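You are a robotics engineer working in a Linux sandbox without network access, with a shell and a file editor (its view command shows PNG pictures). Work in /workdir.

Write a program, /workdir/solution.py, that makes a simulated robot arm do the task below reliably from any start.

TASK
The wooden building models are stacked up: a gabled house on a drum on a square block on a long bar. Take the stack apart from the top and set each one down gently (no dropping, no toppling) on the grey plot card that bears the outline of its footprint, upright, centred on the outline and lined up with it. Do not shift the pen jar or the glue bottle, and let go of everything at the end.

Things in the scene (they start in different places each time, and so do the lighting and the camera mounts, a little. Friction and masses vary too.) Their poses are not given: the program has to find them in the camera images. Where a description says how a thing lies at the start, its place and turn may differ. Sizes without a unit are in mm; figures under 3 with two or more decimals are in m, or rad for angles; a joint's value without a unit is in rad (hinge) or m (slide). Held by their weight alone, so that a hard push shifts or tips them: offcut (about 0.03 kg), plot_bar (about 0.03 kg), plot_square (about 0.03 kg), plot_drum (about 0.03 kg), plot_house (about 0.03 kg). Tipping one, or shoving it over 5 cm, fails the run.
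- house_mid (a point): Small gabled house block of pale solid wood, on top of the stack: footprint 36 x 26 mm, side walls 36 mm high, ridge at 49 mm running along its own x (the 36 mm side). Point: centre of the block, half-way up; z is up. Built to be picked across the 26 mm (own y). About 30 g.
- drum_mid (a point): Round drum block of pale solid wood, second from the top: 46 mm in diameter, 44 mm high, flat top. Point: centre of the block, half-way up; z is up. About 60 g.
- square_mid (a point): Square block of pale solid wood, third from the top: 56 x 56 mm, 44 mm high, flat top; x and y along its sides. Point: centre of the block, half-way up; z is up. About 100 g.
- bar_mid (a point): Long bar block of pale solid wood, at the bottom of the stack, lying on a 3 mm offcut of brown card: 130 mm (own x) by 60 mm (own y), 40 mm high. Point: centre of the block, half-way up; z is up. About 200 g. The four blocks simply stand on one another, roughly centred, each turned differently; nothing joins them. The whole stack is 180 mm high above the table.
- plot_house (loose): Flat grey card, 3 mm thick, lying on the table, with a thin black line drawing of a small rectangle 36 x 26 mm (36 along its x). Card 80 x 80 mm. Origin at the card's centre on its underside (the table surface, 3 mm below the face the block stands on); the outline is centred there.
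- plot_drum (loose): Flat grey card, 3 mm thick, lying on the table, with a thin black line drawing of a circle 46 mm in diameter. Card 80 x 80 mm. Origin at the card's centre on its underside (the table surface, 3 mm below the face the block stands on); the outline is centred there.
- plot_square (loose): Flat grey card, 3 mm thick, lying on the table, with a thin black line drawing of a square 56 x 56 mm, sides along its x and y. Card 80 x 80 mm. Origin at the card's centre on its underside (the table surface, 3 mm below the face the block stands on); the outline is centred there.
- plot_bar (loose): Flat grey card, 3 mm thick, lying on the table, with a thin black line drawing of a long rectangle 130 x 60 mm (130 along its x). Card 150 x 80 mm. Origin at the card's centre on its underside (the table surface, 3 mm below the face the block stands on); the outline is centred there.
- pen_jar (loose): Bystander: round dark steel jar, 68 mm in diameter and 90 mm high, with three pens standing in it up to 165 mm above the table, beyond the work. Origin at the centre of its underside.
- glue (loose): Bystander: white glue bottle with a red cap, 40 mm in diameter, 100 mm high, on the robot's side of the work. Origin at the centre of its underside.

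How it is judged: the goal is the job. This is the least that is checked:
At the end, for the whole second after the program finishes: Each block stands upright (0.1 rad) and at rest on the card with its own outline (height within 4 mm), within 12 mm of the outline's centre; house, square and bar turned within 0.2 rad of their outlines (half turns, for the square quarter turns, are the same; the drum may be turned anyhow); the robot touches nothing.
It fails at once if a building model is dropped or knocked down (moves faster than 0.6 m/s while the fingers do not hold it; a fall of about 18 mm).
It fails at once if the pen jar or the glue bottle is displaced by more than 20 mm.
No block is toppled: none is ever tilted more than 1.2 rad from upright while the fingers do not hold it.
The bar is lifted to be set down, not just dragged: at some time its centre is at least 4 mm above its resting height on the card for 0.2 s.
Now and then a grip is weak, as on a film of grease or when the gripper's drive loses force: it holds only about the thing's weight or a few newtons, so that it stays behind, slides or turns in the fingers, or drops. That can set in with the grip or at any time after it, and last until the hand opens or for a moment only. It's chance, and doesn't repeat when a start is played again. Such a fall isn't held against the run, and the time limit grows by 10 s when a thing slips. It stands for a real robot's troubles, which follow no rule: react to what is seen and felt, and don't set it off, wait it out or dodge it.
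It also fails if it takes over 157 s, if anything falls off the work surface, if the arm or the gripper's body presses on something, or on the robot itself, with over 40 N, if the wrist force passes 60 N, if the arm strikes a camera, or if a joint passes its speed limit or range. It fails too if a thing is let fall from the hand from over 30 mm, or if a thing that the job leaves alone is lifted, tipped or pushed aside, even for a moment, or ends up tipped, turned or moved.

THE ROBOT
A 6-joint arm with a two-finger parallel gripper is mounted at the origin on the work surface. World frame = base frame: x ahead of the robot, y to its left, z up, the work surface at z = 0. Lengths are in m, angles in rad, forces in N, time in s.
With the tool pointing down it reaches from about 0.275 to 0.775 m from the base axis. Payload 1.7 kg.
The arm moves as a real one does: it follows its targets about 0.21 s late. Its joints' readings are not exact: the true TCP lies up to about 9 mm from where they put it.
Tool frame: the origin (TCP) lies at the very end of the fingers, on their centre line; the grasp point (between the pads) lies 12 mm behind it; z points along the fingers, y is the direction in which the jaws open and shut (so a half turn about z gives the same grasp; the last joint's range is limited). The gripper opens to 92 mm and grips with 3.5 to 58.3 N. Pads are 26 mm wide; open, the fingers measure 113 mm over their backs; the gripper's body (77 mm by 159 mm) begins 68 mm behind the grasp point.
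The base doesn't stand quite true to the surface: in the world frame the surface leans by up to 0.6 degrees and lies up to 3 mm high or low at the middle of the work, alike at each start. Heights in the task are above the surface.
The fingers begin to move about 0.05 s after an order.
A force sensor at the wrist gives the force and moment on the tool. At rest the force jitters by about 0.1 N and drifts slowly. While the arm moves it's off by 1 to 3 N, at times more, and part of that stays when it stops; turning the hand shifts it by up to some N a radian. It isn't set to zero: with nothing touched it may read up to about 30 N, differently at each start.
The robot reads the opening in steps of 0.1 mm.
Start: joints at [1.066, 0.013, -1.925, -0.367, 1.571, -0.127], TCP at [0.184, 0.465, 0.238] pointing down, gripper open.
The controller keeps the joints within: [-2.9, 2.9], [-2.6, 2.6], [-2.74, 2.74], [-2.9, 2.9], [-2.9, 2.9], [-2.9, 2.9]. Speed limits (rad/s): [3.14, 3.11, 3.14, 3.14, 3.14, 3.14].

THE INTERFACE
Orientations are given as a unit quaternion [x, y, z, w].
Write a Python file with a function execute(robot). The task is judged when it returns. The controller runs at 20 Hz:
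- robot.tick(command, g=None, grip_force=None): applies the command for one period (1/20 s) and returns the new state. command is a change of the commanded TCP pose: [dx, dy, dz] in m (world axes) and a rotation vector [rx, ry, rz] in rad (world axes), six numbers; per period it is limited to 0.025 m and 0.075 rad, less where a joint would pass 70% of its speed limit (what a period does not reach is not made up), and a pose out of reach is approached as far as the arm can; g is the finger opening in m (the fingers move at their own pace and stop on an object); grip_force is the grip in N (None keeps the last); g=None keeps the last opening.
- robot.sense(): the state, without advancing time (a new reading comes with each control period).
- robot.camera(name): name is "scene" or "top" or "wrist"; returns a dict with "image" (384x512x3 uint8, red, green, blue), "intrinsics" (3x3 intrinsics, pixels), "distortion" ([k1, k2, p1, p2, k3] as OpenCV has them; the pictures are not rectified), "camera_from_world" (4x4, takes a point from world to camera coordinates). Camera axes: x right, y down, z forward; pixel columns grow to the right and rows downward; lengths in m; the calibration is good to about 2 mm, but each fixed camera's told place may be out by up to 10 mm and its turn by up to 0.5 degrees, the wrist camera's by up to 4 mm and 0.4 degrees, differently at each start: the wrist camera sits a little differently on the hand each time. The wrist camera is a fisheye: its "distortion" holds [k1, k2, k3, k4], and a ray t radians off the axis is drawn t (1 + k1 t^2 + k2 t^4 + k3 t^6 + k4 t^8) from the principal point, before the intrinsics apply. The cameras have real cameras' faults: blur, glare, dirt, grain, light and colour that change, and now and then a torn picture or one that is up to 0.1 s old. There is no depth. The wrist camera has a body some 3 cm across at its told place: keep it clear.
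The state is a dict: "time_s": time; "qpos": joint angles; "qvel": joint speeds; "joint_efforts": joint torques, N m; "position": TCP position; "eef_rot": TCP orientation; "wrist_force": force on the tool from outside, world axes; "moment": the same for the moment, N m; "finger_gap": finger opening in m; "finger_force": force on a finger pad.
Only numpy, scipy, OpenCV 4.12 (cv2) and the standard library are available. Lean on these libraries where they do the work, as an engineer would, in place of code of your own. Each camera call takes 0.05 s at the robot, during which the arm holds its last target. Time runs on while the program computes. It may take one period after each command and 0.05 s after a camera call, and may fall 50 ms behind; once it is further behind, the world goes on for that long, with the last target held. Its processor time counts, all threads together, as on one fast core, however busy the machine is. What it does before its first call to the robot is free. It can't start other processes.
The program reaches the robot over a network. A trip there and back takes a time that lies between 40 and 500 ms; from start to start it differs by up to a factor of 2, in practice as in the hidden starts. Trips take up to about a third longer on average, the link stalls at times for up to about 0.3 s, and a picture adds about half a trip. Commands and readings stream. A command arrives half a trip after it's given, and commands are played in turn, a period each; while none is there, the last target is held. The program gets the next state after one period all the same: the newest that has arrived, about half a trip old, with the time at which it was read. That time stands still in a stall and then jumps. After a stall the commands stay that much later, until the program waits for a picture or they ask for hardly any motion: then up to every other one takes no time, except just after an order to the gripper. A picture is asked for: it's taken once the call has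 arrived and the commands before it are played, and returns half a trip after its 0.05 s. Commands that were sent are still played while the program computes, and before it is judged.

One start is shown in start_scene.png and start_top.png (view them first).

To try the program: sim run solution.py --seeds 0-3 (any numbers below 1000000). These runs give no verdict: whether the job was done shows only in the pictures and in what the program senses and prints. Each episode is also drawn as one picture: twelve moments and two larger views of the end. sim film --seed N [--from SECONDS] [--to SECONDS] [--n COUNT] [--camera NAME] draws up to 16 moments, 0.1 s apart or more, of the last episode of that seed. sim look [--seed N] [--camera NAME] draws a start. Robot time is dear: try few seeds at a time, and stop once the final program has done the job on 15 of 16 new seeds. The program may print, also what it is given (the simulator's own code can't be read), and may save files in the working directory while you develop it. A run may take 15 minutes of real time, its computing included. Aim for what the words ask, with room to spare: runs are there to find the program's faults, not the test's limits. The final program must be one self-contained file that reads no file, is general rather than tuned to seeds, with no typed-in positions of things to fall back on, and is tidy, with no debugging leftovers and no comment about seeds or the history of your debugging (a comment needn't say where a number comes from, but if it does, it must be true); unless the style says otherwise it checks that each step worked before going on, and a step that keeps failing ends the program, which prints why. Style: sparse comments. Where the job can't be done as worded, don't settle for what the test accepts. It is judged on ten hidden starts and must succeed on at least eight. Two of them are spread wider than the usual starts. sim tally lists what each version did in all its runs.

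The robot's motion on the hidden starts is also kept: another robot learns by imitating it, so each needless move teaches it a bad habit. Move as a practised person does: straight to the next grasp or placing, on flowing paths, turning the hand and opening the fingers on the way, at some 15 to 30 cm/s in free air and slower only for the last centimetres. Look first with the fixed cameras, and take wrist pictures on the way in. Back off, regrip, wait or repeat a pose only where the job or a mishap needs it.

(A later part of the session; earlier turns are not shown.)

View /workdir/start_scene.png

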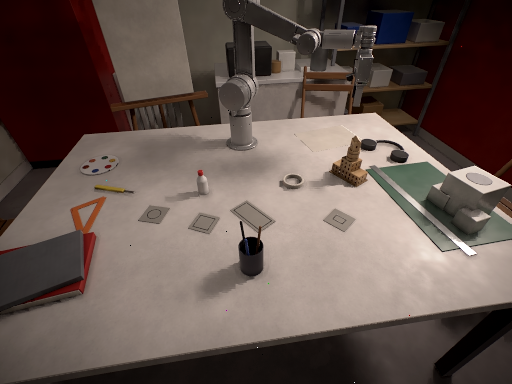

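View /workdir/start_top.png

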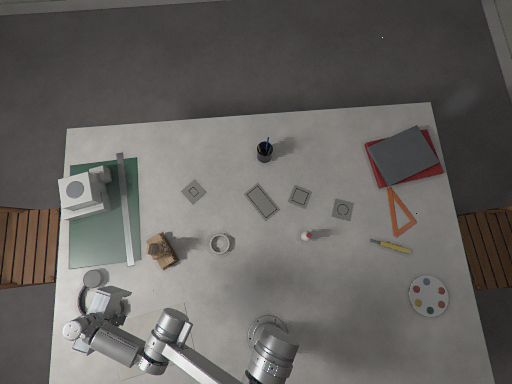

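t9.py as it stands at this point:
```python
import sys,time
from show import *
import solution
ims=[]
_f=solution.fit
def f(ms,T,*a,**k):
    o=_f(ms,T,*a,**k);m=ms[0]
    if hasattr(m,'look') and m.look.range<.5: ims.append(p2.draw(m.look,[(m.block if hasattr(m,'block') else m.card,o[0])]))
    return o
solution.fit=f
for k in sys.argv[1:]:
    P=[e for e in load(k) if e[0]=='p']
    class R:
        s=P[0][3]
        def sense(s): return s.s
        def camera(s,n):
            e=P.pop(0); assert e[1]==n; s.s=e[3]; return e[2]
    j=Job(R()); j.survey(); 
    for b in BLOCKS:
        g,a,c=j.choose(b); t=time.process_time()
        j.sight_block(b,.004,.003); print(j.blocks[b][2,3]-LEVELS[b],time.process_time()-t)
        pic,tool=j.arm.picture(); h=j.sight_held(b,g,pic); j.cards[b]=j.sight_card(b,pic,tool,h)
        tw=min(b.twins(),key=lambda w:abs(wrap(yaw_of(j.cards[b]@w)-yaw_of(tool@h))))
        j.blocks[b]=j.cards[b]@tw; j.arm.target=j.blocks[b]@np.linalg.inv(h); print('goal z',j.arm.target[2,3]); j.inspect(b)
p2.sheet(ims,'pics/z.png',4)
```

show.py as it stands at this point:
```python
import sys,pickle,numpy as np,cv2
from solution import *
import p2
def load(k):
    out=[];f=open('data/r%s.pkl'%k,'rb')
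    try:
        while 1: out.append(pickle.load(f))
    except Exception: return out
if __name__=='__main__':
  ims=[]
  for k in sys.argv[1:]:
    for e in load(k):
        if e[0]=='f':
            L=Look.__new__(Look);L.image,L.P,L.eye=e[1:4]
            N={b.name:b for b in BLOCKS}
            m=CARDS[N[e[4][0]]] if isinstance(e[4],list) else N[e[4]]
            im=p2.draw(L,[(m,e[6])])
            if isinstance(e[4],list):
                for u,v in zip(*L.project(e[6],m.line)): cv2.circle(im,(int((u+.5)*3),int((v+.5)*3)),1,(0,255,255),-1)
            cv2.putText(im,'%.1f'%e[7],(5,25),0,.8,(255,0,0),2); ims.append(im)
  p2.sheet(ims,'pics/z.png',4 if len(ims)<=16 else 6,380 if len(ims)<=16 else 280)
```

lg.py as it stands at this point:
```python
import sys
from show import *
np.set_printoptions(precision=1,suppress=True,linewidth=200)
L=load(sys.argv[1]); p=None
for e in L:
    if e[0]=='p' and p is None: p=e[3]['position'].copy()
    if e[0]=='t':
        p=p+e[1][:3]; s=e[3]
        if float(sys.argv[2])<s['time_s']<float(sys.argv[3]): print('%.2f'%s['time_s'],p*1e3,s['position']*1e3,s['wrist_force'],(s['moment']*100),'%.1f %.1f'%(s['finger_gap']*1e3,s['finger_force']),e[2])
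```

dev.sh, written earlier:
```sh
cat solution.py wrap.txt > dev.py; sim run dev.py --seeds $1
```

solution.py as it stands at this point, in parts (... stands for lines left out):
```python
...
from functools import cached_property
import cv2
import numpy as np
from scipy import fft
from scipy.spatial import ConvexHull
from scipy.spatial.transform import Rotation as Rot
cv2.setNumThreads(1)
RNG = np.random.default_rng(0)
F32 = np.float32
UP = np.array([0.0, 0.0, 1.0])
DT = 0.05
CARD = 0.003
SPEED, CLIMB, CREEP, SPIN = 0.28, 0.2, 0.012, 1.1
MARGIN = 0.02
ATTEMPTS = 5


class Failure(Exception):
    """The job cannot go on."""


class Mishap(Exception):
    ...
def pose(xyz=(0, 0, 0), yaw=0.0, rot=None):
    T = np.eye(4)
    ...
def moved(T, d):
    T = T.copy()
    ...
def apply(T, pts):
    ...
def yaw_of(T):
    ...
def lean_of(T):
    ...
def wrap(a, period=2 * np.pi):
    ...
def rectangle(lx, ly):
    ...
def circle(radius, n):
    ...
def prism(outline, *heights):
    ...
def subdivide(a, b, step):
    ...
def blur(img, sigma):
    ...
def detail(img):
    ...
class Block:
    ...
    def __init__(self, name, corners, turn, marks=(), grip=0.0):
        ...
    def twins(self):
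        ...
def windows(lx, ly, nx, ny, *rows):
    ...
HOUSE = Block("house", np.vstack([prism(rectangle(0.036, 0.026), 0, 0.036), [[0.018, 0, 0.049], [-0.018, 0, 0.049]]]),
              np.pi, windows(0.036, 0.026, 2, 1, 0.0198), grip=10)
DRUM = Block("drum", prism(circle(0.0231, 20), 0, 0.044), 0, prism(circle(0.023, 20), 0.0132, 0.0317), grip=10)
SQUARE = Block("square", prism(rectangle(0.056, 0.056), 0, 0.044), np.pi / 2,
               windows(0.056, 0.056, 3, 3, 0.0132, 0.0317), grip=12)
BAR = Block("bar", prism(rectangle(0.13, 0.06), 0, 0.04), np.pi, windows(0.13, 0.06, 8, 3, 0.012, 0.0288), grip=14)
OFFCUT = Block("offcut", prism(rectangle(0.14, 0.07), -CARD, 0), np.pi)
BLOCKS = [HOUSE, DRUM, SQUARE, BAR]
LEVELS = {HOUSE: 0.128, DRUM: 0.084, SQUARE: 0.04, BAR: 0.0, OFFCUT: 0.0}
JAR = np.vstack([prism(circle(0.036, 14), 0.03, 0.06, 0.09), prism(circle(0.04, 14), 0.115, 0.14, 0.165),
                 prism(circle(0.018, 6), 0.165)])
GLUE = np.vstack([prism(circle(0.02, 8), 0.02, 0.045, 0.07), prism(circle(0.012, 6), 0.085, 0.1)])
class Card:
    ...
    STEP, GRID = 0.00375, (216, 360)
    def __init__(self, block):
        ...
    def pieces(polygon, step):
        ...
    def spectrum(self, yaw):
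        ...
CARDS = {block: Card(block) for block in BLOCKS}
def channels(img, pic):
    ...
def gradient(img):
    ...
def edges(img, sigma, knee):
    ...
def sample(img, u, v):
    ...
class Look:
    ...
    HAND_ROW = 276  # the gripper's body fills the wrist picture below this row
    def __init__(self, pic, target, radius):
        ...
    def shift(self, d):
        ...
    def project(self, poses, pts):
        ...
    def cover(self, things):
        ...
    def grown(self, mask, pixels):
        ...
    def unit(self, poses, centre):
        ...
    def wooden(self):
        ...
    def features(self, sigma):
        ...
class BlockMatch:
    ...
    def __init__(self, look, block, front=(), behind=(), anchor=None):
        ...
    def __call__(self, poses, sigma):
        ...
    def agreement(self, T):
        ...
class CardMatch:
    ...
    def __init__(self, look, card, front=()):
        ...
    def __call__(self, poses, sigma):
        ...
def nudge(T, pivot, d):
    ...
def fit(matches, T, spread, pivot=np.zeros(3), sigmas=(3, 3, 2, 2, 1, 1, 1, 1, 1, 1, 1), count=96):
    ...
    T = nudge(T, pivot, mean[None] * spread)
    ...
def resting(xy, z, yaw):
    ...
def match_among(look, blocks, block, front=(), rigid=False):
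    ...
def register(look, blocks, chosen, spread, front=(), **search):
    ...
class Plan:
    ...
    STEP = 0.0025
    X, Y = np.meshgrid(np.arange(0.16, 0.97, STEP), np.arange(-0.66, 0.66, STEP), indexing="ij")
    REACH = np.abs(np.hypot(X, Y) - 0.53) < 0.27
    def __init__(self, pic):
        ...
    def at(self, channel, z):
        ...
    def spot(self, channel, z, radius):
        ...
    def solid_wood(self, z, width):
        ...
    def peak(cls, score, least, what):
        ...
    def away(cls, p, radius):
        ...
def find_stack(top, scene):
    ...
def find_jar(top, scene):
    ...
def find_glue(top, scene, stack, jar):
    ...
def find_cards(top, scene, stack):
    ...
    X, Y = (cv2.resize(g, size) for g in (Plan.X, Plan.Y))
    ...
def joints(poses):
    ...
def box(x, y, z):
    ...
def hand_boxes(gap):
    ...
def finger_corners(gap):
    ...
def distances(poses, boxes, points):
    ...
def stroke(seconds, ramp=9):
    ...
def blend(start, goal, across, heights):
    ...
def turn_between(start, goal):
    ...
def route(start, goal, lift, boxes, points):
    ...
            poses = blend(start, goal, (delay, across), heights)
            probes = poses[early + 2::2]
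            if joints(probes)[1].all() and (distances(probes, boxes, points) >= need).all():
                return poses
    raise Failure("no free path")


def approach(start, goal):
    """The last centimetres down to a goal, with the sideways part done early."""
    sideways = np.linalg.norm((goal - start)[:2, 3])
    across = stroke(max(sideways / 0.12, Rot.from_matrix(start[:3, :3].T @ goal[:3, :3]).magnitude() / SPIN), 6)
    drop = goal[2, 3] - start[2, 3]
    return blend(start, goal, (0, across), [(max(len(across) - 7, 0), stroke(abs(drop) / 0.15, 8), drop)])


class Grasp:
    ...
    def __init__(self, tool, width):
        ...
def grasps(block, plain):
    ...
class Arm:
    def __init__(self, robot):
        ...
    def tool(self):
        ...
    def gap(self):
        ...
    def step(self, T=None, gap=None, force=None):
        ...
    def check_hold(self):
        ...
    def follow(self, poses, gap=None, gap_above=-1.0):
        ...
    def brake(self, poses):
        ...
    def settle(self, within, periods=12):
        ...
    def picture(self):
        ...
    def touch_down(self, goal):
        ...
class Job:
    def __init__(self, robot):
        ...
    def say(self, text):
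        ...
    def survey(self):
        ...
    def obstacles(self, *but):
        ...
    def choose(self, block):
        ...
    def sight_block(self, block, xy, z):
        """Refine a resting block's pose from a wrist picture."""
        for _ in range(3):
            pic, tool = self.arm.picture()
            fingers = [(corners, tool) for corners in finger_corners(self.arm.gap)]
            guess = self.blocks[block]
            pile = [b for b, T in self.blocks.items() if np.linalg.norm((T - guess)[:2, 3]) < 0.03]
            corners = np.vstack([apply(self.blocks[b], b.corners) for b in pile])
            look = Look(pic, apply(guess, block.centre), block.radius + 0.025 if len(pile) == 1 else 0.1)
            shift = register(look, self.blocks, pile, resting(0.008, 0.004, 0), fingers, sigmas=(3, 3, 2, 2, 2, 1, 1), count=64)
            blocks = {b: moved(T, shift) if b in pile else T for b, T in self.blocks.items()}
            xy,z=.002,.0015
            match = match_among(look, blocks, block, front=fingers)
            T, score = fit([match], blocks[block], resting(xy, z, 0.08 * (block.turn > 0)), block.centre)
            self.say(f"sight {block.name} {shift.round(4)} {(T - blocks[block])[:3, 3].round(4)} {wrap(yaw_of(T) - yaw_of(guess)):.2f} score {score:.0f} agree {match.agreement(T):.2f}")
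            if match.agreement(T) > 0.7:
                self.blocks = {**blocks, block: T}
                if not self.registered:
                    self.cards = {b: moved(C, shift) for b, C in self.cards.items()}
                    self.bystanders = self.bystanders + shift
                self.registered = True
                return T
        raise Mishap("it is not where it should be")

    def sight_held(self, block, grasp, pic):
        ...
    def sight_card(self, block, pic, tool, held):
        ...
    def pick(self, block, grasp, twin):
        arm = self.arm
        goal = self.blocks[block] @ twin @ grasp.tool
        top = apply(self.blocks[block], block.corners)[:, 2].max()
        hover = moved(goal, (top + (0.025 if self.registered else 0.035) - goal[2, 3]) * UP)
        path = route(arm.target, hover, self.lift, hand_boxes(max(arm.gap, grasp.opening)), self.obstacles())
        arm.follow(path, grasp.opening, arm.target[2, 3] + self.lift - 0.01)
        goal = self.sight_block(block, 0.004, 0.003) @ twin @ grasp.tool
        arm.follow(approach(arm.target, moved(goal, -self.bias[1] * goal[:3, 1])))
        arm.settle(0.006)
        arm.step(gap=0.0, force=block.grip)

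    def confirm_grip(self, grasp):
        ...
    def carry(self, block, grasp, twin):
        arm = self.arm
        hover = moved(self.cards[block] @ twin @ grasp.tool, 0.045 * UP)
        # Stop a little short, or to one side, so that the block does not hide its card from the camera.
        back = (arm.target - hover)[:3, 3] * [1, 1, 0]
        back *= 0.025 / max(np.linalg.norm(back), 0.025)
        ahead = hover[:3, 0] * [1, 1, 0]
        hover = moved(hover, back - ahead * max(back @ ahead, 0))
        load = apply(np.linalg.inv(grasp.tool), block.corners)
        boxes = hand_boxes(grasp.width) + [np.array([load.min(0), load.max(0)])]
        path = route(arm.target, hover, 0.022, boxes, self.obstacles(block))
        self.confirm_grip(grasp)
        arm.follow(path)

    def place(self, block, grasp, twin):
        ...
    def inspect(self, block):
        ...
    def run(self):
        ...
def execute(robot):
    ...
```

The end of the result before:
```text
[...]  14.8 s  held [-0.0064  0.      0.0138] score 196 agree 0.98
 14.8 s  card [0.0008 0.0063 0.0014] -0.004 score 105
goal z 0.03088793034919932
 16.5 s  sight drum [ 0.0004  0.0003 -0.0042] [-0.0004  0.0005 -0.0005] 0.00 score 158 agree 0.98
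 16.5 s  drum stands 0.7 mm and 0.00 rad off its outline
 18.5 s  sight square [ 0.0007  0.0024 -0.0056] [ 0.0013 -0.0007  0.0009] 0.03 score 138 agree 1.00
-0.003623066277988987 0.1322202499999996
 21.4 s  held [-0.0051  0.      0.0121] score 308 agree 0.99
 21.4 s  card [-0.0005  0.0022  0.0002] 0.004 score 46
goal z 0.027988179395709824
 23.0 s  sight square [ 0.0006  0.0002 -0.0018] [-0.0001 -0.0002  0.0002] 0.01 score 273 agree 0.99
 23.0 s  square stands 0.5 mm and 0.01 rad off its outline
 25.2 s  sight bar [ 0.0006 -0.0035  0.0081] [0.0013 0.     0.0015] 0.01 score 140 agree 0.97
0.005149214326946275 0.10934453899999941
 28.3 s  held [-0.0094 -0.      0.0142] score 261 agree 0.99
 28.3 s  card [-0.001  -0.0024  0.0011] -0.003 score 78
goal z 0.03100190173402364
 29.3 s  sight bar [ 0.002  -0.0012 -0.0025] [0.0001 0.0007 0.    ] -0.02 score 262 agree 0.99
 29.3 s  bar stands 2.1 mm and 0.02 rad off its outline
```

```bash
cd /workdir; python3 - <<'E'
s=open('solution.py').read()
s=s.replace('''def approach(start, goal):''','''def eased(poses):
    """A path with a slow sink added at its end, so that the lagging arm is calm for a picture."""
    poses = np.concatenate([poses, [poses[-1]] * 4])
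    poses[-8:, 2, 3] -= EASE * np.linspace(0.2, 1, 8) ** 1.5
    return poses


def approach(start, goal):''')
s=s.replace("MARGIN = 0.02\n","MARGIN, EASE = 0.02, 0.012\n")
s=s.replace("(0.025 if self.registered else 0.035)","(0.034 if self.registered else 0.044)").replace("arm.follow(path, grasp.opening","arm.follow(eased(path), grasp.opening").replace("        arm.follow(path)\n","        arm.follow(eased(path))\n").replace("grasp.tool, 0.045 * UP)","grasp.tool, 0.05 * UP)")
s=s.replace('''            corners = np.vstack([apply(self.blocks[b], b.corners) for b in pile])
            look = Look(pic, apply(guess, block.centre), block.radius + 0.025 if len(pile) == 1 else 0.1)
            shift = register(look, self.blocks, pile, resting''','''            chosen = pile[:2] if self.registered else [HOUSE, BAR, OFFCUT]
            look = Look(pic, apply(guess, block.centre), min(block.radius + 0.03, 0.09) if self.registered else 0.085)
            shift = register(look, self.blocks, chosen, resting''')
s=s.replace("resting(xy, z, 0.08 * (block.turn > 0)), block.centre)","resting(xy, z, 0.08 * (block.turn > 0)), block.centre, (2, 1, 1, 1, 1, 1), 64)")
open('solution.py','w').write(s)
E
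python3 t9.py 03029981 | grep -A1 sight | head -20; sh dev.sh 0-3
```

```text
  3.0 s  sight house [-0.0011  0.005  -0.0022] [ 0.0001 -0.0003 -0.0005] -0.02 score 82 agree 0.98
0.0003163171463691494 0.09037289100000034
--
  9.5 s  sight house [-0.0017  0.0028 -0.0065] [-0.0005  0.0002 -0.0005] -0.05 score 123 agree 0.96
  9.5 s  house stands 3.6 mm and 0.05 rad off its outline
 11.7 s  sight drum [-0.0006  0.001   0.0011] [-0.0004  0.0007 -0.0005] 0.00 score 83 agree 0.99
0.001336227209317517 0.08989330999999989
--
 16.5 s  sight drum [ 0.0001  0.0009 -0.0047] [-0.0001  0.0001 -0.0001] 0.00 score 158 agree 0.99
 16.5 s  drum stands 1.0 mm and 0.00 rad off its outline
 18.5 s  sight square [ 0.      0.0025 -0.0054] [ 0.0014 -0.0002  0.0002] 0.03 score 140 agree 1.00
-0.0032710663054000624 0.07826916500000003
--
 23.0 s  sight square [ 0.0008  0.0004 -0.0019] [ 0.0001 -0.0001  0.    ] 0.01 score 273 agree 0.99
 23.0 s  square stands 1.0 mm and 0.01 rad off its outline
 25.2 s  sight bar [ 0.0004 -0.0029  0.007 ] [-0.0006  0.     -0.0003] 0.01 score 136 agree 0.97
0.0032215798977530095 0.08243442699999992
--
 29.3 s  sight bar [ 0.0021 -0.0017 -0.0017] [-0.0002  0.0007  0.0011] -0.02 score 260 agree 0.99
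 29.3 s  bar stands 2.1 mm and 0.02 rad off its outline
seed 0: ran (30.95 s, 0.2 s of it while the program computed)
  peaks (forces smoothed over 0.04 s; joint_speed as a share of its limit): {'wrist_N': 21.97, 'joint_speed': 0.35}
  printed:
    key 02754129
      3.4 s  sight house [-0.0123 -0.0038 -0.0132] [ 0.0016 -0.0003 -0.0001] 0.01 score 79 agree 0.99
      4.8 s  gap 0.0260 force 10.0
      6.6 s  held [ 0.0006  0.0004 -0.0013] score 118 agree 0.94
      6.6 s  card [-0.0046 -0.      0.006 ] 0.005 score 35
      7.9 s  touch -0.0010
      8.0 s  sight house [ 0.0028 -0.0007  0.0027] [-0.0002  0.0007 -0.0006] -0.04 score 126 agree 0.97
      8.0 s  house stands 2.6 mm and 0.04 rad off its outline
     10.0 s  sight drum [0.0008 0.0005 0.0017] [ 0.0003 -0.0005  0.0006] 0.00 score 69 agree 0.99
     11.2 s  gap 0.0458 force 10.0
     13.6 s  held [ 0.0027  0.0014 -0.004 ] score 179 agree 0.98
     13.6 s  card [0.0019 0.0038 0.0064] -0.018 score 52
     14.8 s  touch 0.0004
     15.0 s  sight drum [ 0.002  -0.0013  0.0011] [-0.0004  0.0005 -0.0005] 0.00 score 160 agree 0.99
     15.0 s  drum stands 1.8 mm and 0.00 rad off its outline
     17.7 s  sight square [ 0.0008 -0.0011  0.0031] [ 0.0007 -0.0004  0.0004] 0.01 score 141 agree 1.00
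     18.9 s  gap 0.0560 force 12.0
     20.4 s  held [-0.0001  0.0019 -0.0013] score 246 agree 0.98
     20.4 s  card [-0.0048 -0.0015  0.0035] -0.011 score 59
     21.3 s  touch 0.0062
     21.5 s  sight square [ 0.0021 -0.0005  0.0053] [-0.0004  0.     -0.0005] 0.01 score 182 agree 0.99
     21.5 s  square stands 1.7 mm and 0.01 rad off its outline
     23.7 s  sight bar [0.0041 0.0012 0.0049] [ 0.0003 -0.002  -0.0014] 0.02 score 243 agree 0.99
     25.1 s  gap 0.0601 force 14.0
     27.5 s  held [0.0002 0.0021 0.0016] score 305 agree 0.99
     27.5 s  card [0.     0.0017 0.0017] 0.001 score 65
     28.3 s  touch 0.0057
     28.7 s  sight bar [ 0.0015 -0.0004  0.0054] [0.     0.     0.0001] 0.00 score 284 agree 0.99
     28.7 s  bar stands 1.6 mm and 0.00 rad off its outline
seed 1: ran (33.18 s, 0.33 s of it while the program computed)
  peaks (forces smoothed over 0.04 s; joint_speed as a share of its limit): {'wrist_N': 9.44, 'joint_speed': 0.35}
  printed:
    key 00765525
      3.5 s  sight house [ 0.0014 -0.0128 -0.0043] [-0.0002 -0.0007 -0.001 ] 0.04 score 83 agree 0.98
      4.9 s  gap 0.0261 force 10.0
      7.2 s  held [-0.0012 -0.0021  0.0022] score 138 agree 0.90
      7.2 s  card [ 0.0004 -0.0053  0.0046] 0.012 score 84
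      8.9 s  touch -0.0052
      9.0 s  sight house [ 0.0013  0.0005 -0.005 ] [ 0.0001 -0.     -0.0001] 0.01 score 110 agree 0.96
      9.0 s  house stands 1.5 mm and 0.01 rad off its outline
     11.4 s  sight drum [-0.0008 -0.0008 -0.0019] [0.0004 0.0001 0.0005] 0.00 score 65 agree 0.99
     12.6 s  gap 0.0458 force 10.0
     14.2 s  held [-0.0004 -0.0021  0.0011] score 199 agree 0.97
     14.2 s  card [-0.0003 -0.0003  0.0011] -0.009 score 68
     15.8 s  touch -0.0036
     16.1 s  sight drum [ 0.0014 -0.0009 -0.0039] [-0.     -0.0002 -0.0003] 0.00 score 189 agree 0.98
     16.1 s  drum stands 1.8 mm and 0.00 rad off its outline
     17.8 s  sight square [ 0.      0.0011 -0.0006] [0.0003 0.0003 0.0005] -0.00 score 128 agree 0.98
     19.0 s  gap 0.0562 force 12.0
     21.6 s  held [-0.0008 -0.0017  0.0006] score 240 agree 0.96
     21.6 s  card [-0.001  -0.0075  0.0031] 0.016 score 104
     22.9 s  touch -0.0016
     23.1 s  sight square [ 0.0014  0.001  -0.0013] [-0.     -0.0002 -0.0007] -0.01 score 219 agree 0.98
     23.1 s  square stands 1.6 mm and 0.01 rad off its outline
     26.0 s  sight bar [ 0.0014  0.0018 -0.0006] [ 0.0001 -0.0001  0.0009] 0.00 score 274 agree 0.95
     27.2 s  gap 0.0602 force 14.0
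     29.1 s  held [ 0.0005 -0.0022  0.0004] score 311 agree 0.98
     29.1 s  card [ 0.0025 -0.0077 -0.0005] 0.003 score 45
     30.7 s  touch -0.0034
     30.9 s  sight bar [ 0.0005 -0.0002 -0.0031] [-0.0001 -0.0002  0.0001] 0.01 score 316 agree 0.99
     30.9 s  bar stands 0.6 mm and 0.01 rad off its outline
seed 2: ran (26.62 s, 0.2 s of it while the program computed)
  peaks (forces smoothed over 0.04 s; joint_speed as a share of its limit): {'wrist_N': 13.41, 'joint_speed': 0.31}
  printed:
    key 00206397
      4.7 s  sight house [-0.0154 -0.0055 -0.0124] [ 0.0003 -0.0008 -0.0004] -0.09 score 66 agree 0.99
      6.3 s  gap 0.0261 force 10.0
      8.8 s  held [-0.001  -0.0001  0.0022] score 117 agree 0.95
      8.8 s  card [-0.0036  0.0042  0.0104] 0.006 score 39
     10.6 s  touch -0.0062
     10.8 s  sight house [ 0.0004 -0.0011 -0.006 ] [-0.0003  0.0012 -0.0016] -0.06 score 107 agree 0.96
     10.8 s  house stands 0.1 mm and 0.06 rad off its outline
     13.6 s  sight drum [ 0.0032 -0.0008  0.0043] [-0.0002  0.0002  0.0009] 0.00 score 72 agree 0.99
     14.7 s  gap 0.0458 force 10.0
     18.6 s  held [-0.0005  0.0012  0.0036] score 184 agree 0.98
     18.6 s  card [-0.0028  0.0015  0.003 ] -0.012 score 49
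     19.7 s  touch 0.0047
     20.1 s  sight drum [-0.0035  0.0103 -0.0079] [-0.0005 -0.0001 -0.0004] 0.00 score 111 agree 0.95
     20.1 s  drum stands 11.0 mm and 0.00 rad off its outline
     23.9 s  sight square [-0.0004  0.0023 -0.0026] [ 0.0004 -0.001   0.0001] 0.02 score 135 agree 0.98
     25.1 s  gap 0.0734 force 0.0
     25.1 s  stopped: the fingers closed to 73 mm
seed 3: ran (35.64 s, 0.22 s of it while the program computed)
  peaks (forces smoothed over 0.04 s; joint_speed as a share of its limit): {'wrist_N': 8.76, 'joint_speed': 0.37}
  printed:
    key 02484872
      4.2 s  sight house [-0.0055  0.0062 -0.0035] [ 0.0002 -0.0023 -0.0012] -0.08 score 89 agree 0.98
      5.5 s  gap 0.0261 force 10.0
      8.3 s  held [-0.     -0.0002  0.0044] score 154 agree 0.92
      8.3 s  card [0.0013 0.0038 0.0039] -0.035 score 61
     10.0 s  touch -0.0063
     10.2 s  sight house [ 0.0004  0.0002 -0.0068] [ 0.0001 -0.0004 -0.0003] -0.05 score 149 agree 0.98
     10.2 s  house stands 0.5 mm and 0.05 rad off its outline
     12.4 s  sight drum [ 0.0025 -0.0064  0.0039] [-0.0003  0.0001 -0.0006] 0.00 score 77 agree 1.00
     13.6 s  gap 0.0458 force 10.0
     15.7 s  held [-0.0031  0.0006  0.0075] score 199 agree 0.96
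     15.7 s  card [-0.0017 -0.0005  0.0005] -0.003 score 52
     17.0 s  touch -0.0007
     17.2 s  sight drum [ 0.0017 -0.0001 -0.0001] [-0.0001 -0.     -0.0001] 0.00 score 174 agree 0.99
     17.2 s  drum stands 1.7 mm and 0.00 rad off its outline
     19.3 s  sight square [-0.003   0.0033 -0.0076] [-0.      0.0011  0.0011] -0.08 score 145 agree 0.99
     20.5 s  gap 0.0562 force 12.0
     23.8 s  held [-0.0017  0.0003  0.0046] score 243 agree 0.96
     23.8 s  card [-0.0007 -0.0037  0.0003] -0.008 score 67
     25.1 s  touch -0.0010
     25.3 s  sight square [0.0015 0.0006 0.0004] [-0.0008  0.0004 -0.0026] 0.03 score 217 agree 0.99
     25.3 s  square stands 1.2 mm and 0.03 rad off its outline
     28.7 s  sight bar [ 0.0016 -0.0004  0.0018] [0.0011 0.0001 0.0013] -0.00 score 204 agree 0.99
     29.8 s  gap 0.0601 force 14.0
     31.9 s  held [-0.0069  0.0006  0.007 ] score 217 agree 0.98
     31.9 s  card [-0.0009 -0.0001  0.0005] -0.011 score 52
     33.2 s  touch -0.0028
     33.4 s  sight bar [ 0.0012 -0.0001 -0.0014] [ 0.0005  0.     -0.0004] -0.01 score 213 agree 0.99
     33.4 s  bar stands 1.7 mm and 0.01 rad off its outline
seed 0 drawn, picture: /workdir/pics/film_28_0.png
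seed 1 drawn, picture: /workdir/pics/film_28_1.png
seed 2 drawn, picture: /workdir/pics/film_28_2.png
seed 3 drawn, picture: /workdir/pics/film_28_3.png
4 run
```

```bash
cd /workdir; python3 show.py 00206397 02754129; python3 lg.py 00206397 18.3 20.6;python3 lg.py 00206397 24.6 26; python3 lg.py 02754129 20.1 21.6
```

View /workdir/pics/z.png

```text
18.32 [473.4 356.5  44.6] [470.7 340.2  78.4] [ 0.5 -1.3 -7.9] [ 12.6 -11.8   0.5] 45.8 10.0 None
18.38 [473.4 356.5  42.6] [470.9 345.6  71.1] [-0.1 -1.7 -8.2] [ 12.6 -10.1   1.7] 45.8 10.0 None
18.70 [473.6 356.8  42.6] [473.  355.9  48.3] [-0.4 -2.3 -7.8] [ 7.5 -8.9  1.9] 45.8 10.0 None
18.75 [474.5 357.8  42.6] [473.1 356.1  46.6] [-0.4 -1.8 -8.3] [  7.4 -10.2   3.9] 45.8 10.0 None
18.80 [476.1 359.6  42.3] [473.2 356.2  45.4] [-0.4 -1.8 -8.1] [ 8.1 -9.4  0.5] 45.8 10.0 None
18.85 [478.4 362.4  41.2] [473.3 356.4  44.7] [-0.4 -1.9 -8.2] [ 6.4 -8.1  1.5] 45.8 10.0 None
18.90 [481.1 365.4  39.1] [473.8 356.9  44.3] [-0.6 -2.1 -8.4] [ 2.9 -7.5  1.5] 45.8 10.0 None
18.95 [483.4 368.1  35.8] [474.8 358.   44.3] [-0.7 -1.9 -8.3] [ 5.1 -7.5  2.3] 45.8 10.0 None
18.97 [485.  370.   31.7] [475.3 358.5  44.3] [-0.7 -1.9 -8.4] [ 5.5 -7.6  2.3] 45.8 10.0 None
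18.97 [485.9 371.   27.2] [475.3 358.5  44.3] [-0.7 -1.9 -8.4] [ 5.5 -7.6  2.3] 45.8 10.0 None
18.97 [486.1 371.3  22.9] [475.3 358.5  44.3] [-0.7 -1.9 -8.4] [ 5.5 -7.6  2.3] 45.8 10.0 None
19.15 [486.1 371.3  19.3] [481.8 365.7  40.3] [-0.1 -1.9 -8. ] [  8.7 -12.    1.9] 45.8 10.0 None
19.20 [486.1 371.3  16.7] [482.4 366.7  38.4] [-0.7 -2.1 -8.2] [  9.1 -10.2   2.9] 45.8 10.0 None
19.25 [486.1 371.3  15. ] [482.7 367.3  37.1] [-0.7 -2.3 -8.1] [ 7.9 -8.5  0.4] 45.8 10.0 None
19.30 [486.1 371.3  14.1] [483.1 367.9  35.8] [-0.5 -2.2 -7.8] [ 6.  -7.8  2.8] 45.8 10.0 None
19.35 [486.1 371.3  13.5] [483.6 368.6  33.9] [-0.8 -2.3 -7.9] [ 5.5 -8.7  1. ] 45.8 10.0 None
19.40 [486.1 371.3  12.9] [484.4 369.5  31.3] [-0.7 -1.9 -8.1] [  7.9 -10.8   2.4] 45.8 10.0 None
19.45 [486.1 371.3  12.3] [485.2 370.3  28.2] [-0.5 -1.6 -8.2] [  7.7 -10.3   1.2] 45.8 10.0 None
19.50 [486.1 371.3  11.7] [485.5 370.7  24.6] [-0.1 -2.  -8.4] [  6.5 -10.5   2. ] 45.8 10.0 None
19.55 [486.1 371.3  11.1] [485.4 370.7  21.1] [-0.4 -1.9 -8.6] [  6.5 -10.5   1.2] 45.8 10.0 None
19.60 [486.1 371.3  10.5] [485.3 370.7  18.2] [-0.7 -2.3 -8.5] [ 7.2 -9.1  2.6] 45.8 10.0 None
19.65 [486.1 371.3   9.9] [485.3 370.8  16.3] [-0.4 -2.1 -8.4] [ 7.3 -9.4  2.1] 45.8 10.0 None
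19.70 [486.1 371.3   9.3] [486.1 371.3  15.9] [-2.  -3.2 -1.9] [-27.8  23.9  -0.4] 45.8 10.0 None
19.75 [486.1 371.3  15.9] [486.8 371.7  15.9] [-2.2 -3.1 -0.5] [-30.3  29.4   0.4] 45.8 10.0 0.0642
20.11 [486.1 371.3  16.6] [487.6 372.2  13.7] [-0.6 -1.9 -7.4] [  6.9 -10.5   1.6] 61.9 0.0 None
20.15 [486.1 371.3  18.5] [487.  371.9  13.2] [-0.4 -2.  -7.8] [  7.7 -11.3   3.9] 63.2 0.0 None
20.21 [486.1 371.3  22.4] [486.5 371.5  13.1] [-0.6 -1.8 -7.9] [ 6.8 -8.3  2. ] 64.0 0.0 None
20.25 [486.1 371.3  28.2] [486.3 371.4  13.7] [-0.4 -1.9 -7.8] [ 7.1 -9.8  2.5] 64.1 0.0 None
20.31 [486.1 371.3  36. ] [486.1 371.3  15.1] [-0.4 -2.1 -7.6] [ 5.8 -9.3  1.4] 64.2 0.0 None
20.36 [486.1 370.8  45. ] [486.  371.2  17.2] [-0.6 -2.2 -8.1] [  6.7 -10.3   1. ] 64.2 0.0 None
20.41 [485.8 369.   54.7] [485.9 371.2  20.4] [-0.5 -2.1 -8.2] [  6.  -10.    1.1] 64.2 0.0 None
20.46 [485.3 365.5  64.4] [485.8 371.1  24.9] [-0.6 -1.5 -7.8] [  7.4 -11.    1.4] 64.2 0.0 None
20.51 [484.4 359.8  74.1] [485.7 371.1  31.1] [-1.3 -1.8 -8.4] [  7.6 -11.    2.2] 64.2 0.0 None
20.55 [483.2 351.8  83.8] [485.6 371.   37.4] [-0.4 -1.8 -8.2] [  8.6 -11.5   1.8] 64.2 0.0 None
24.65 [ 365.7 -418.2   46.8] [ 365.3 -419.1   66.7] [ 0.  -2.5 -7.8] [  7.1 -11.2   1.1] 86.0 0.0 None
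24.70 [ 365.7 -418.2   46.4] [ 365.1 -418.9   61.4] [-1.  -2.8 -8.5] [  4.8 -10.8   1.5] 86.0 0.0 None
24.75 [ 365.7 -418.2   46.4] [ 365.  -418.6   56.8] [-0.8 -2.  -8.3] [  5.4 -11.9   2.1] 86.0 0.0 None
24.80 [ 365.7 -418.2   46.4] [ 364.9 -418.5   53.2] [-0.5 -1.8 -8.2] [  7.  -11.1   2.3] 86.0 0.0 None
24.85 [ 365.7 -418.2   46.4] [ 364.8 -418.4   50.7] [-0.5 -1.8 -7.8] [  5.9 -10.6   2. ] 86.0 0.0 None
24.90 [ 365.7 -418.2   46.4] [ 364.8 -418.5   49.3] [-0.5 -1.7 -7.6] [  5.4 -10.5   2.2] 86.0 0.0 0.0
24.95 [ 365.7 -418.2   46.4] [ 365.  -418.6   48.6] [-0.3 -1.7 -7.6] [  7.  -10.7   3.1] 86.0 0.0 None
25.00 [ 365.7 -418.2   46.4] [ 365.1 -418.8   48.3] [-0.5 -1.7 -7.5] [  5.3 -10.5   2.3] 84.1 0.0 None
25.05 [ 365.7 -418.2   46.4] [ 365.2 -418.9   48.1] [-0.6 -2.1 -7.6] [  6.1 -10.9   3.3] 75.2 0.0 None
25.06 [ 365.7 -418.2   46.4] [ 365.2 -418.9   48.1] [-0.6 -2.  -7.5] [  3.8 -10.    1.7] 73.4 0.0 None
25.06 [ 365.7 -418.2   46.4] [ 365.2 -418.9   48.1] [-0.6 -2.  -7.5] [  3.8 -10.    1.7] 73.4 0.0 None
20.14 [443.1  81.   47.4] [458.9  85.8  55.4] [  2.7   4.3 -10.2] [ 9.1 -6.5 -4.5] 56.0 12.0 None
20.19 [443.1  81.   45.7] [453.1  85.1  53.8] [ 2.4  5.1 -9.5] [10.  -8.5 -3.6] 56.0 12.0 None
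20.25 [443.1  81.   43.8] [448.5  84.6  52.1] [  2.3   5.2 -10.2] [10.8 -7.9 -5.6] 56.0 12.0 None
20.29 [443.1  81.   41.8] [446.7  84.2  51.3] [  2.6   5.3 -10.1] [11.5 -9.5 -3.5] 56.0 12.0 None
20.48 [442.7  81.3  41.8] [445.3  82.3  47.4] [ 2.9  5.2 -9.9] [ 11.2 -15.7  -5.5] 56.0 12.0 None
20.53 [441.4  82.1  41.8] [444.5  82.   45.4] [  3.    5.1 -10.1] [ 11.1 -12.   -4.2] 56.0 12.0 None
20.57 [438.9  83.6  41.5] [443.9  81.8  44.2] [  3.2   5.2 -10.2] [ 10.8 -12.4  -4.8] 56.0 12.0 None
20.63 [435.4  85.7  40.5] [443.3  81.7  43.3] [  3.2   5.1 -10.3] [ 12.5 -11.9  -5.1] 56.0 12.0 None
20.68 [431.4  88.2  38.6] [442.8  81.7  43. ] [  3.4   5.3 -10.2] [ 10.6 -16.4  -5.6] 56.0 12.0 None
20.73 [427.9  90.4  35.5] [441.7  81.6  42.6] [  3.2   5.4 -10.2] [ 11.  -16.1  -5.7] 56.0 12.0 None
20.78 [425.4  91.8  31.3] [439.5  82.1  41.6] [ 2.8  4.6 -9.8] [  7.7 -17.2  -5.9] 56.0 12.0 None
20.82 [424.2  92.6  26.5] [437.4  83.2  40.8] [ 2.8  4.7 -9.9] [  8.1 -14.2  -7.1] 56.0 12.0 None
20.88 [423.7  92.9  21.6] [434.7  85.1  39.7] [ 3.3  4.9 -9.6] [ 11.1 -12.3  -3.3] 56.0 12.0 None
20.93 [423.7  92.9  17.3] [432.1  87.1  37.7] [  2.5   5.  -10.1] [ 11.7 -10.3  -5.5] 56.0 12.0 None
20.98 [423.7  92.9  13.9] [429.7  88.8  34.6] [  3.3   5.  -10. ] [ 13.8 -11.2  -6. ] 56.0 12.0 None
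21.03 [423.7  92.9  11.5] [427.6  90.2  30.2] [  2.5   5.5 -10. ] [ 11.3 -11.2  -6.2] 56.0 12.0 None
21.08 [423.7  92.9   9.9] [426.3  90.9  26.1] [ 3.2  4.9 -9.9] [ 12.  -11.6  -4.7] 56.0 12.0 None
21.13 [423.7  92.9   9. ] [425.3  91.3  22.1] [ 3.1  5.8 -9.9] [ 12.6 -13.5  -4.1] 56.0 12.0 None
21.18 [423.7  92.9   8.4] [424.7  91.6  19.1] [  3.   5. -10.] [ 12.7 -13.3  -4. ] 56.0 12.0 None
21.23 [423.7  92.9   7.8] [424.1  91.9  15.4] [  3.7   5.1 -10.2] [ 12.4 -14.   -4.2] 56.0 12.0 None
21.28 [423.7  92.9   7.2] [423.7  92.1  13. ] [  3.    5.9 -10.1] [ 12.  -13.8  -4.8] 56.0 12.0 None
21.32 [423.7  92.9   6.6] [424.2  92.3  12.3] [-2.   3.9 12.1] [ 8.1 92.1 -5.7] 56.2 12.0 None
21.38 [423.7  92.9  12.3] [425.1  92.6  12.2] [-0.8  4.2 10.1] [10.7 73.  -6.1] 56.2 12.0 0.074
21.54 [423.7  92.9  12.9] [424.2  92.7  10.1] [ 3.   5.4 -8.4] [ 11.5 -15.7  -5.4] 70.3 0.0 None
```

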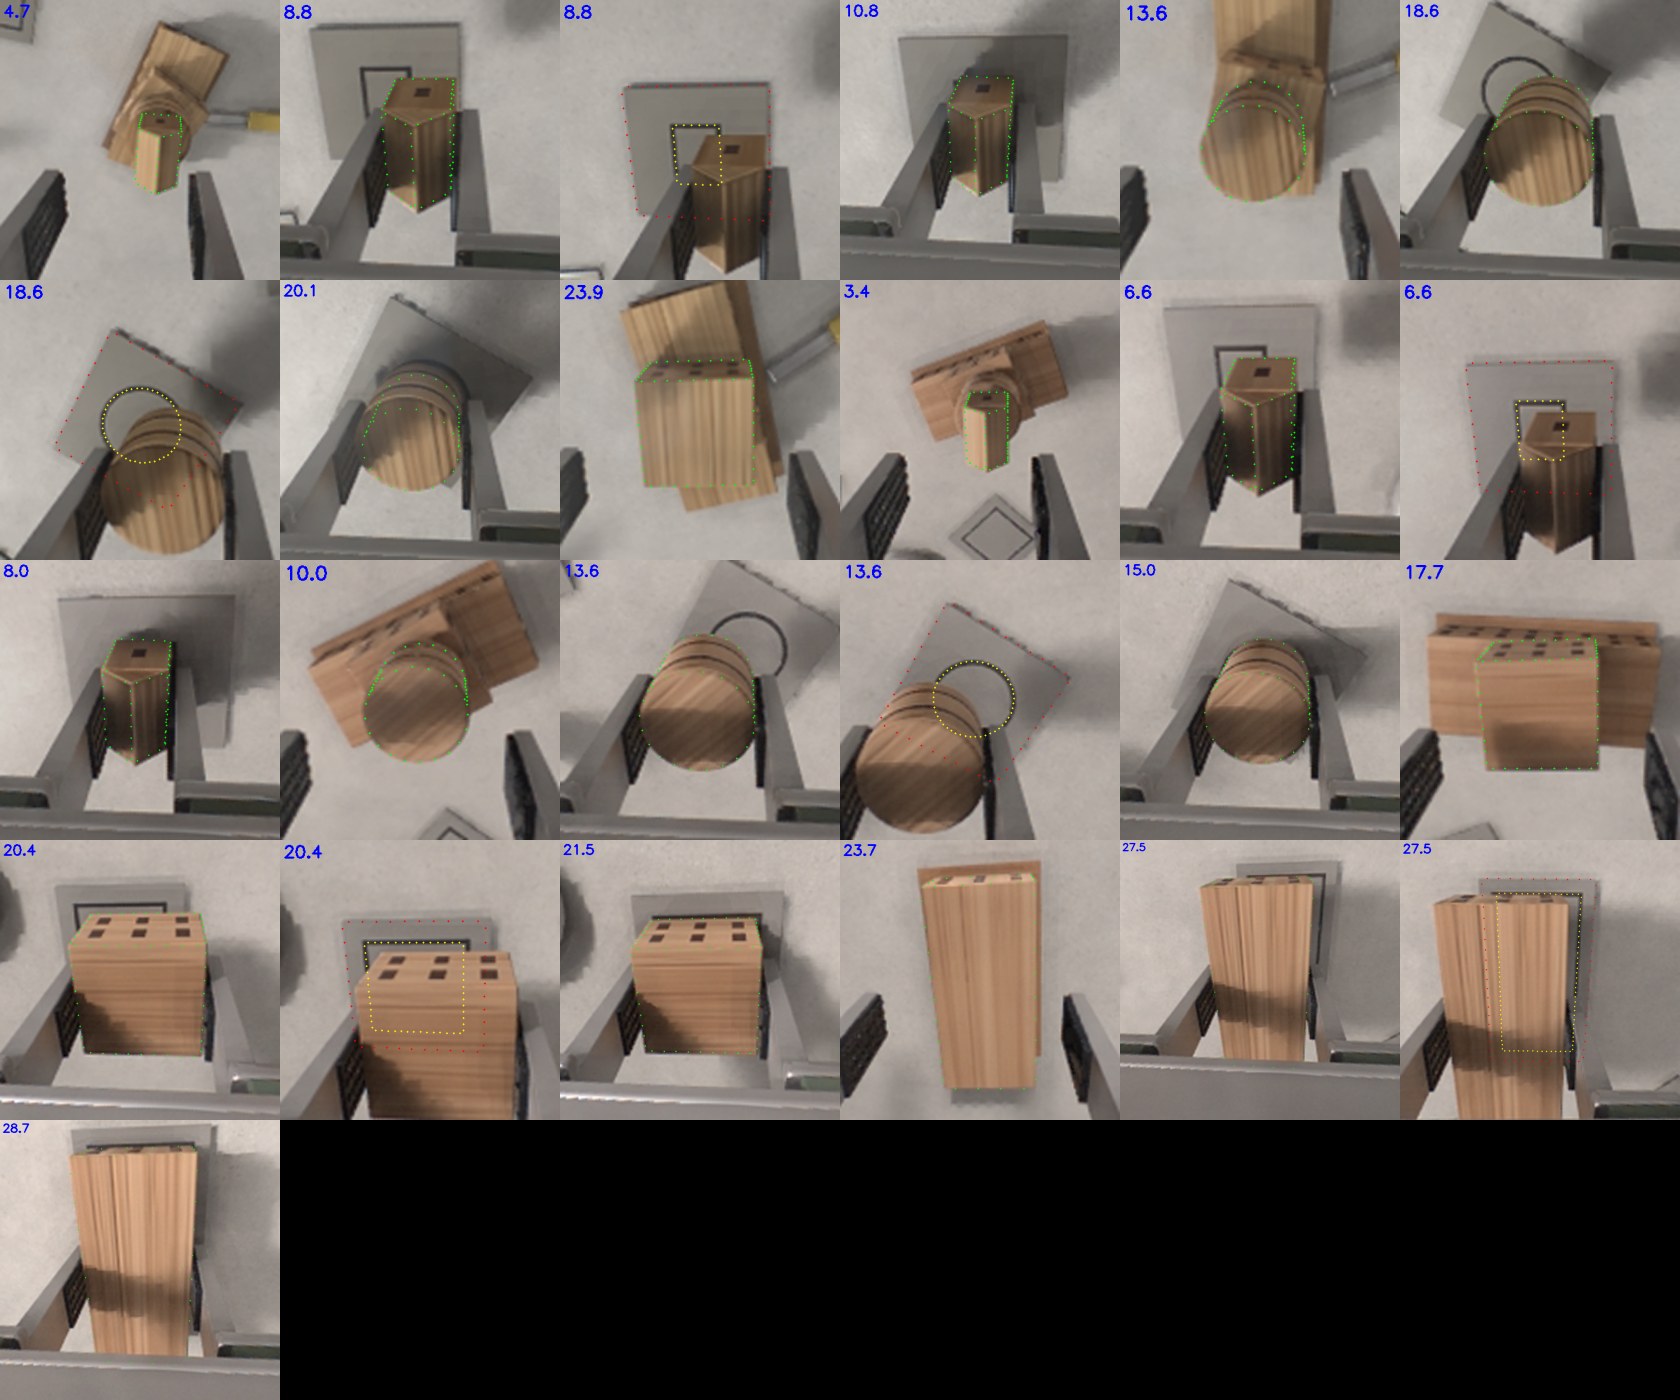

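```bash
cd /workdir; cat > t11.py <<'E'
import sys,time,copy
from show import *
np.set_printoptions(precision=1,suppress=True,linewidth=220)
N={b.name:b for b in BLOCKS}
S=[]
for k in sys.argv[1:]:
  mount=None;pend=None;prev=None
  for e in load(k):
    if e[0]=='p' and e[1]=='wrist':
        pic=e[2];s=e[3]
        if mount is None: mount=np.linalg.inv(pic['camera_from_world']@pose(s['position'],rot=Rot.from_quat(s['eef_rot'])))
    if e[0]=='f' and isinstance(e[4],list): pend=(N[e[4][0]],pic,np.linalg.inv(mount@pic['camera_from_world']),held,e[5],s['finger_gap'])
    elif e[0]=='f': held=e[6]
    if e[0]=='t':
        if pend and e[2] is not None:
            st=prev; T=pose(st['position'],rot=Rot.from_quat(st['eef_rot']))
            S.append((*pend,(T@pend[3])[2,3])); pend=None
        prev=e[3]
def run(dl,db,wb=None):
    o=[]
    for b,pic,tool,held,g,gap,z in S:
        c=copy.copy(CARDS[b])
        if b is DRUM: c.line=c.line*(1+dl/.023)
        else: c.line=c.line*np.r_[1+dl/c.outline[0],1]
        c.points=c.points*np.r_[1+db/c.border[0],1]
        if wb is not None: c.groups=c.groups*wb
        front=[(x,tool) for x in finger_corners(gap)]+[(b.corners,tool@held)]
        T,sc=fit([CardMatch(Look(pic,g[:3,3],c.radius+.025),c,front)],g,resting(.006,.004,.02),count=128)
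        o.append(T[2,3]-z)
    return np.array(o)*1e3
print([s[0].name[0] for s in S]); print('prior',np.array([s[4][2,3]-s[-1] for s in S])*1e3)
for a in [(0,0,1),(0,0,0.01),(0,0,4),(.0003,0,1),(0,.0005,1),(0,.0005,4),(0,.001,4),(0.0003,.0005,2)]:
    o=run(*a);print(a,o,o.mean().round(1),o.std().round(1))
E
python3 t11.py 02754129 00765525 00206397 02484872
```

```text
['h', 'd', 's', 'b', 'h', 'd', 's', 'b', 'h', 'd', 'h', 'd', 's', 'b']
prior [-5.  -6.8 -9.7 -7.3  0.5  2.6 -1.5  3.8 -4.3 -7.7  2.4  0.3  0.7  2.3]
(0, 0, 1) [ 1.  -0.3 -7.8 -6.   5.1  3.7  1.6  2.8  2.1 -4.1  6.2  0.4  1.   2.8] 0.6 3.9
(0, 0, 0.01) [-4.7 -5.2 -9.3 -8.6  3.5  2.   0.7  2.9 -3.2 -6.6  2.2  0.3  0.9  2.2] -1.6 4.3
(0, 0, 4) [ 9.3  1.9 -1.1 -3.2  4.9  4.3  4.2  6.8  6.9  1.2  5.7  7.6  1.7  2.3] 3.7 3.4
(0.0003, 0, 1) [ 0.8 -2.7 -7.8 -5.8  3.4  3.3  1.1  1.4  3.9 -3.9  4.6  1.2  1.   2.5] 0.2 3.7
(0, 0.0005, 1) [-0.4 -2.1 -6.7 -6.1  3.5  1.8  1.2  5.1  4.7 -1.9  4.8  2.6  0.4  1.2] 0.6 3.6
(0, 0.0005, 4) [ 0.8 -0.4 -3.4 -4.8  2.6  1.6  2.2  5.6  5.5 -0.5  3.7  3.   5.1 -0.3] 1.5 3.0
(0, 0.001, 4) [ 4.6 -3.3 -5.3 -6.8  0.1 -0.9  1.2  4.1  2.8 -2.8  1.3  1.5  3.7 -1.9] -0.1 3.4
(0.0003, 0.0005, 2) [ 1.  -0.3 -4.9 -5.8  2.2  1.5  1.4  4.9  2.6  0.2  4.6  5.7  1.2  0.8] 1.1 3.1
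```

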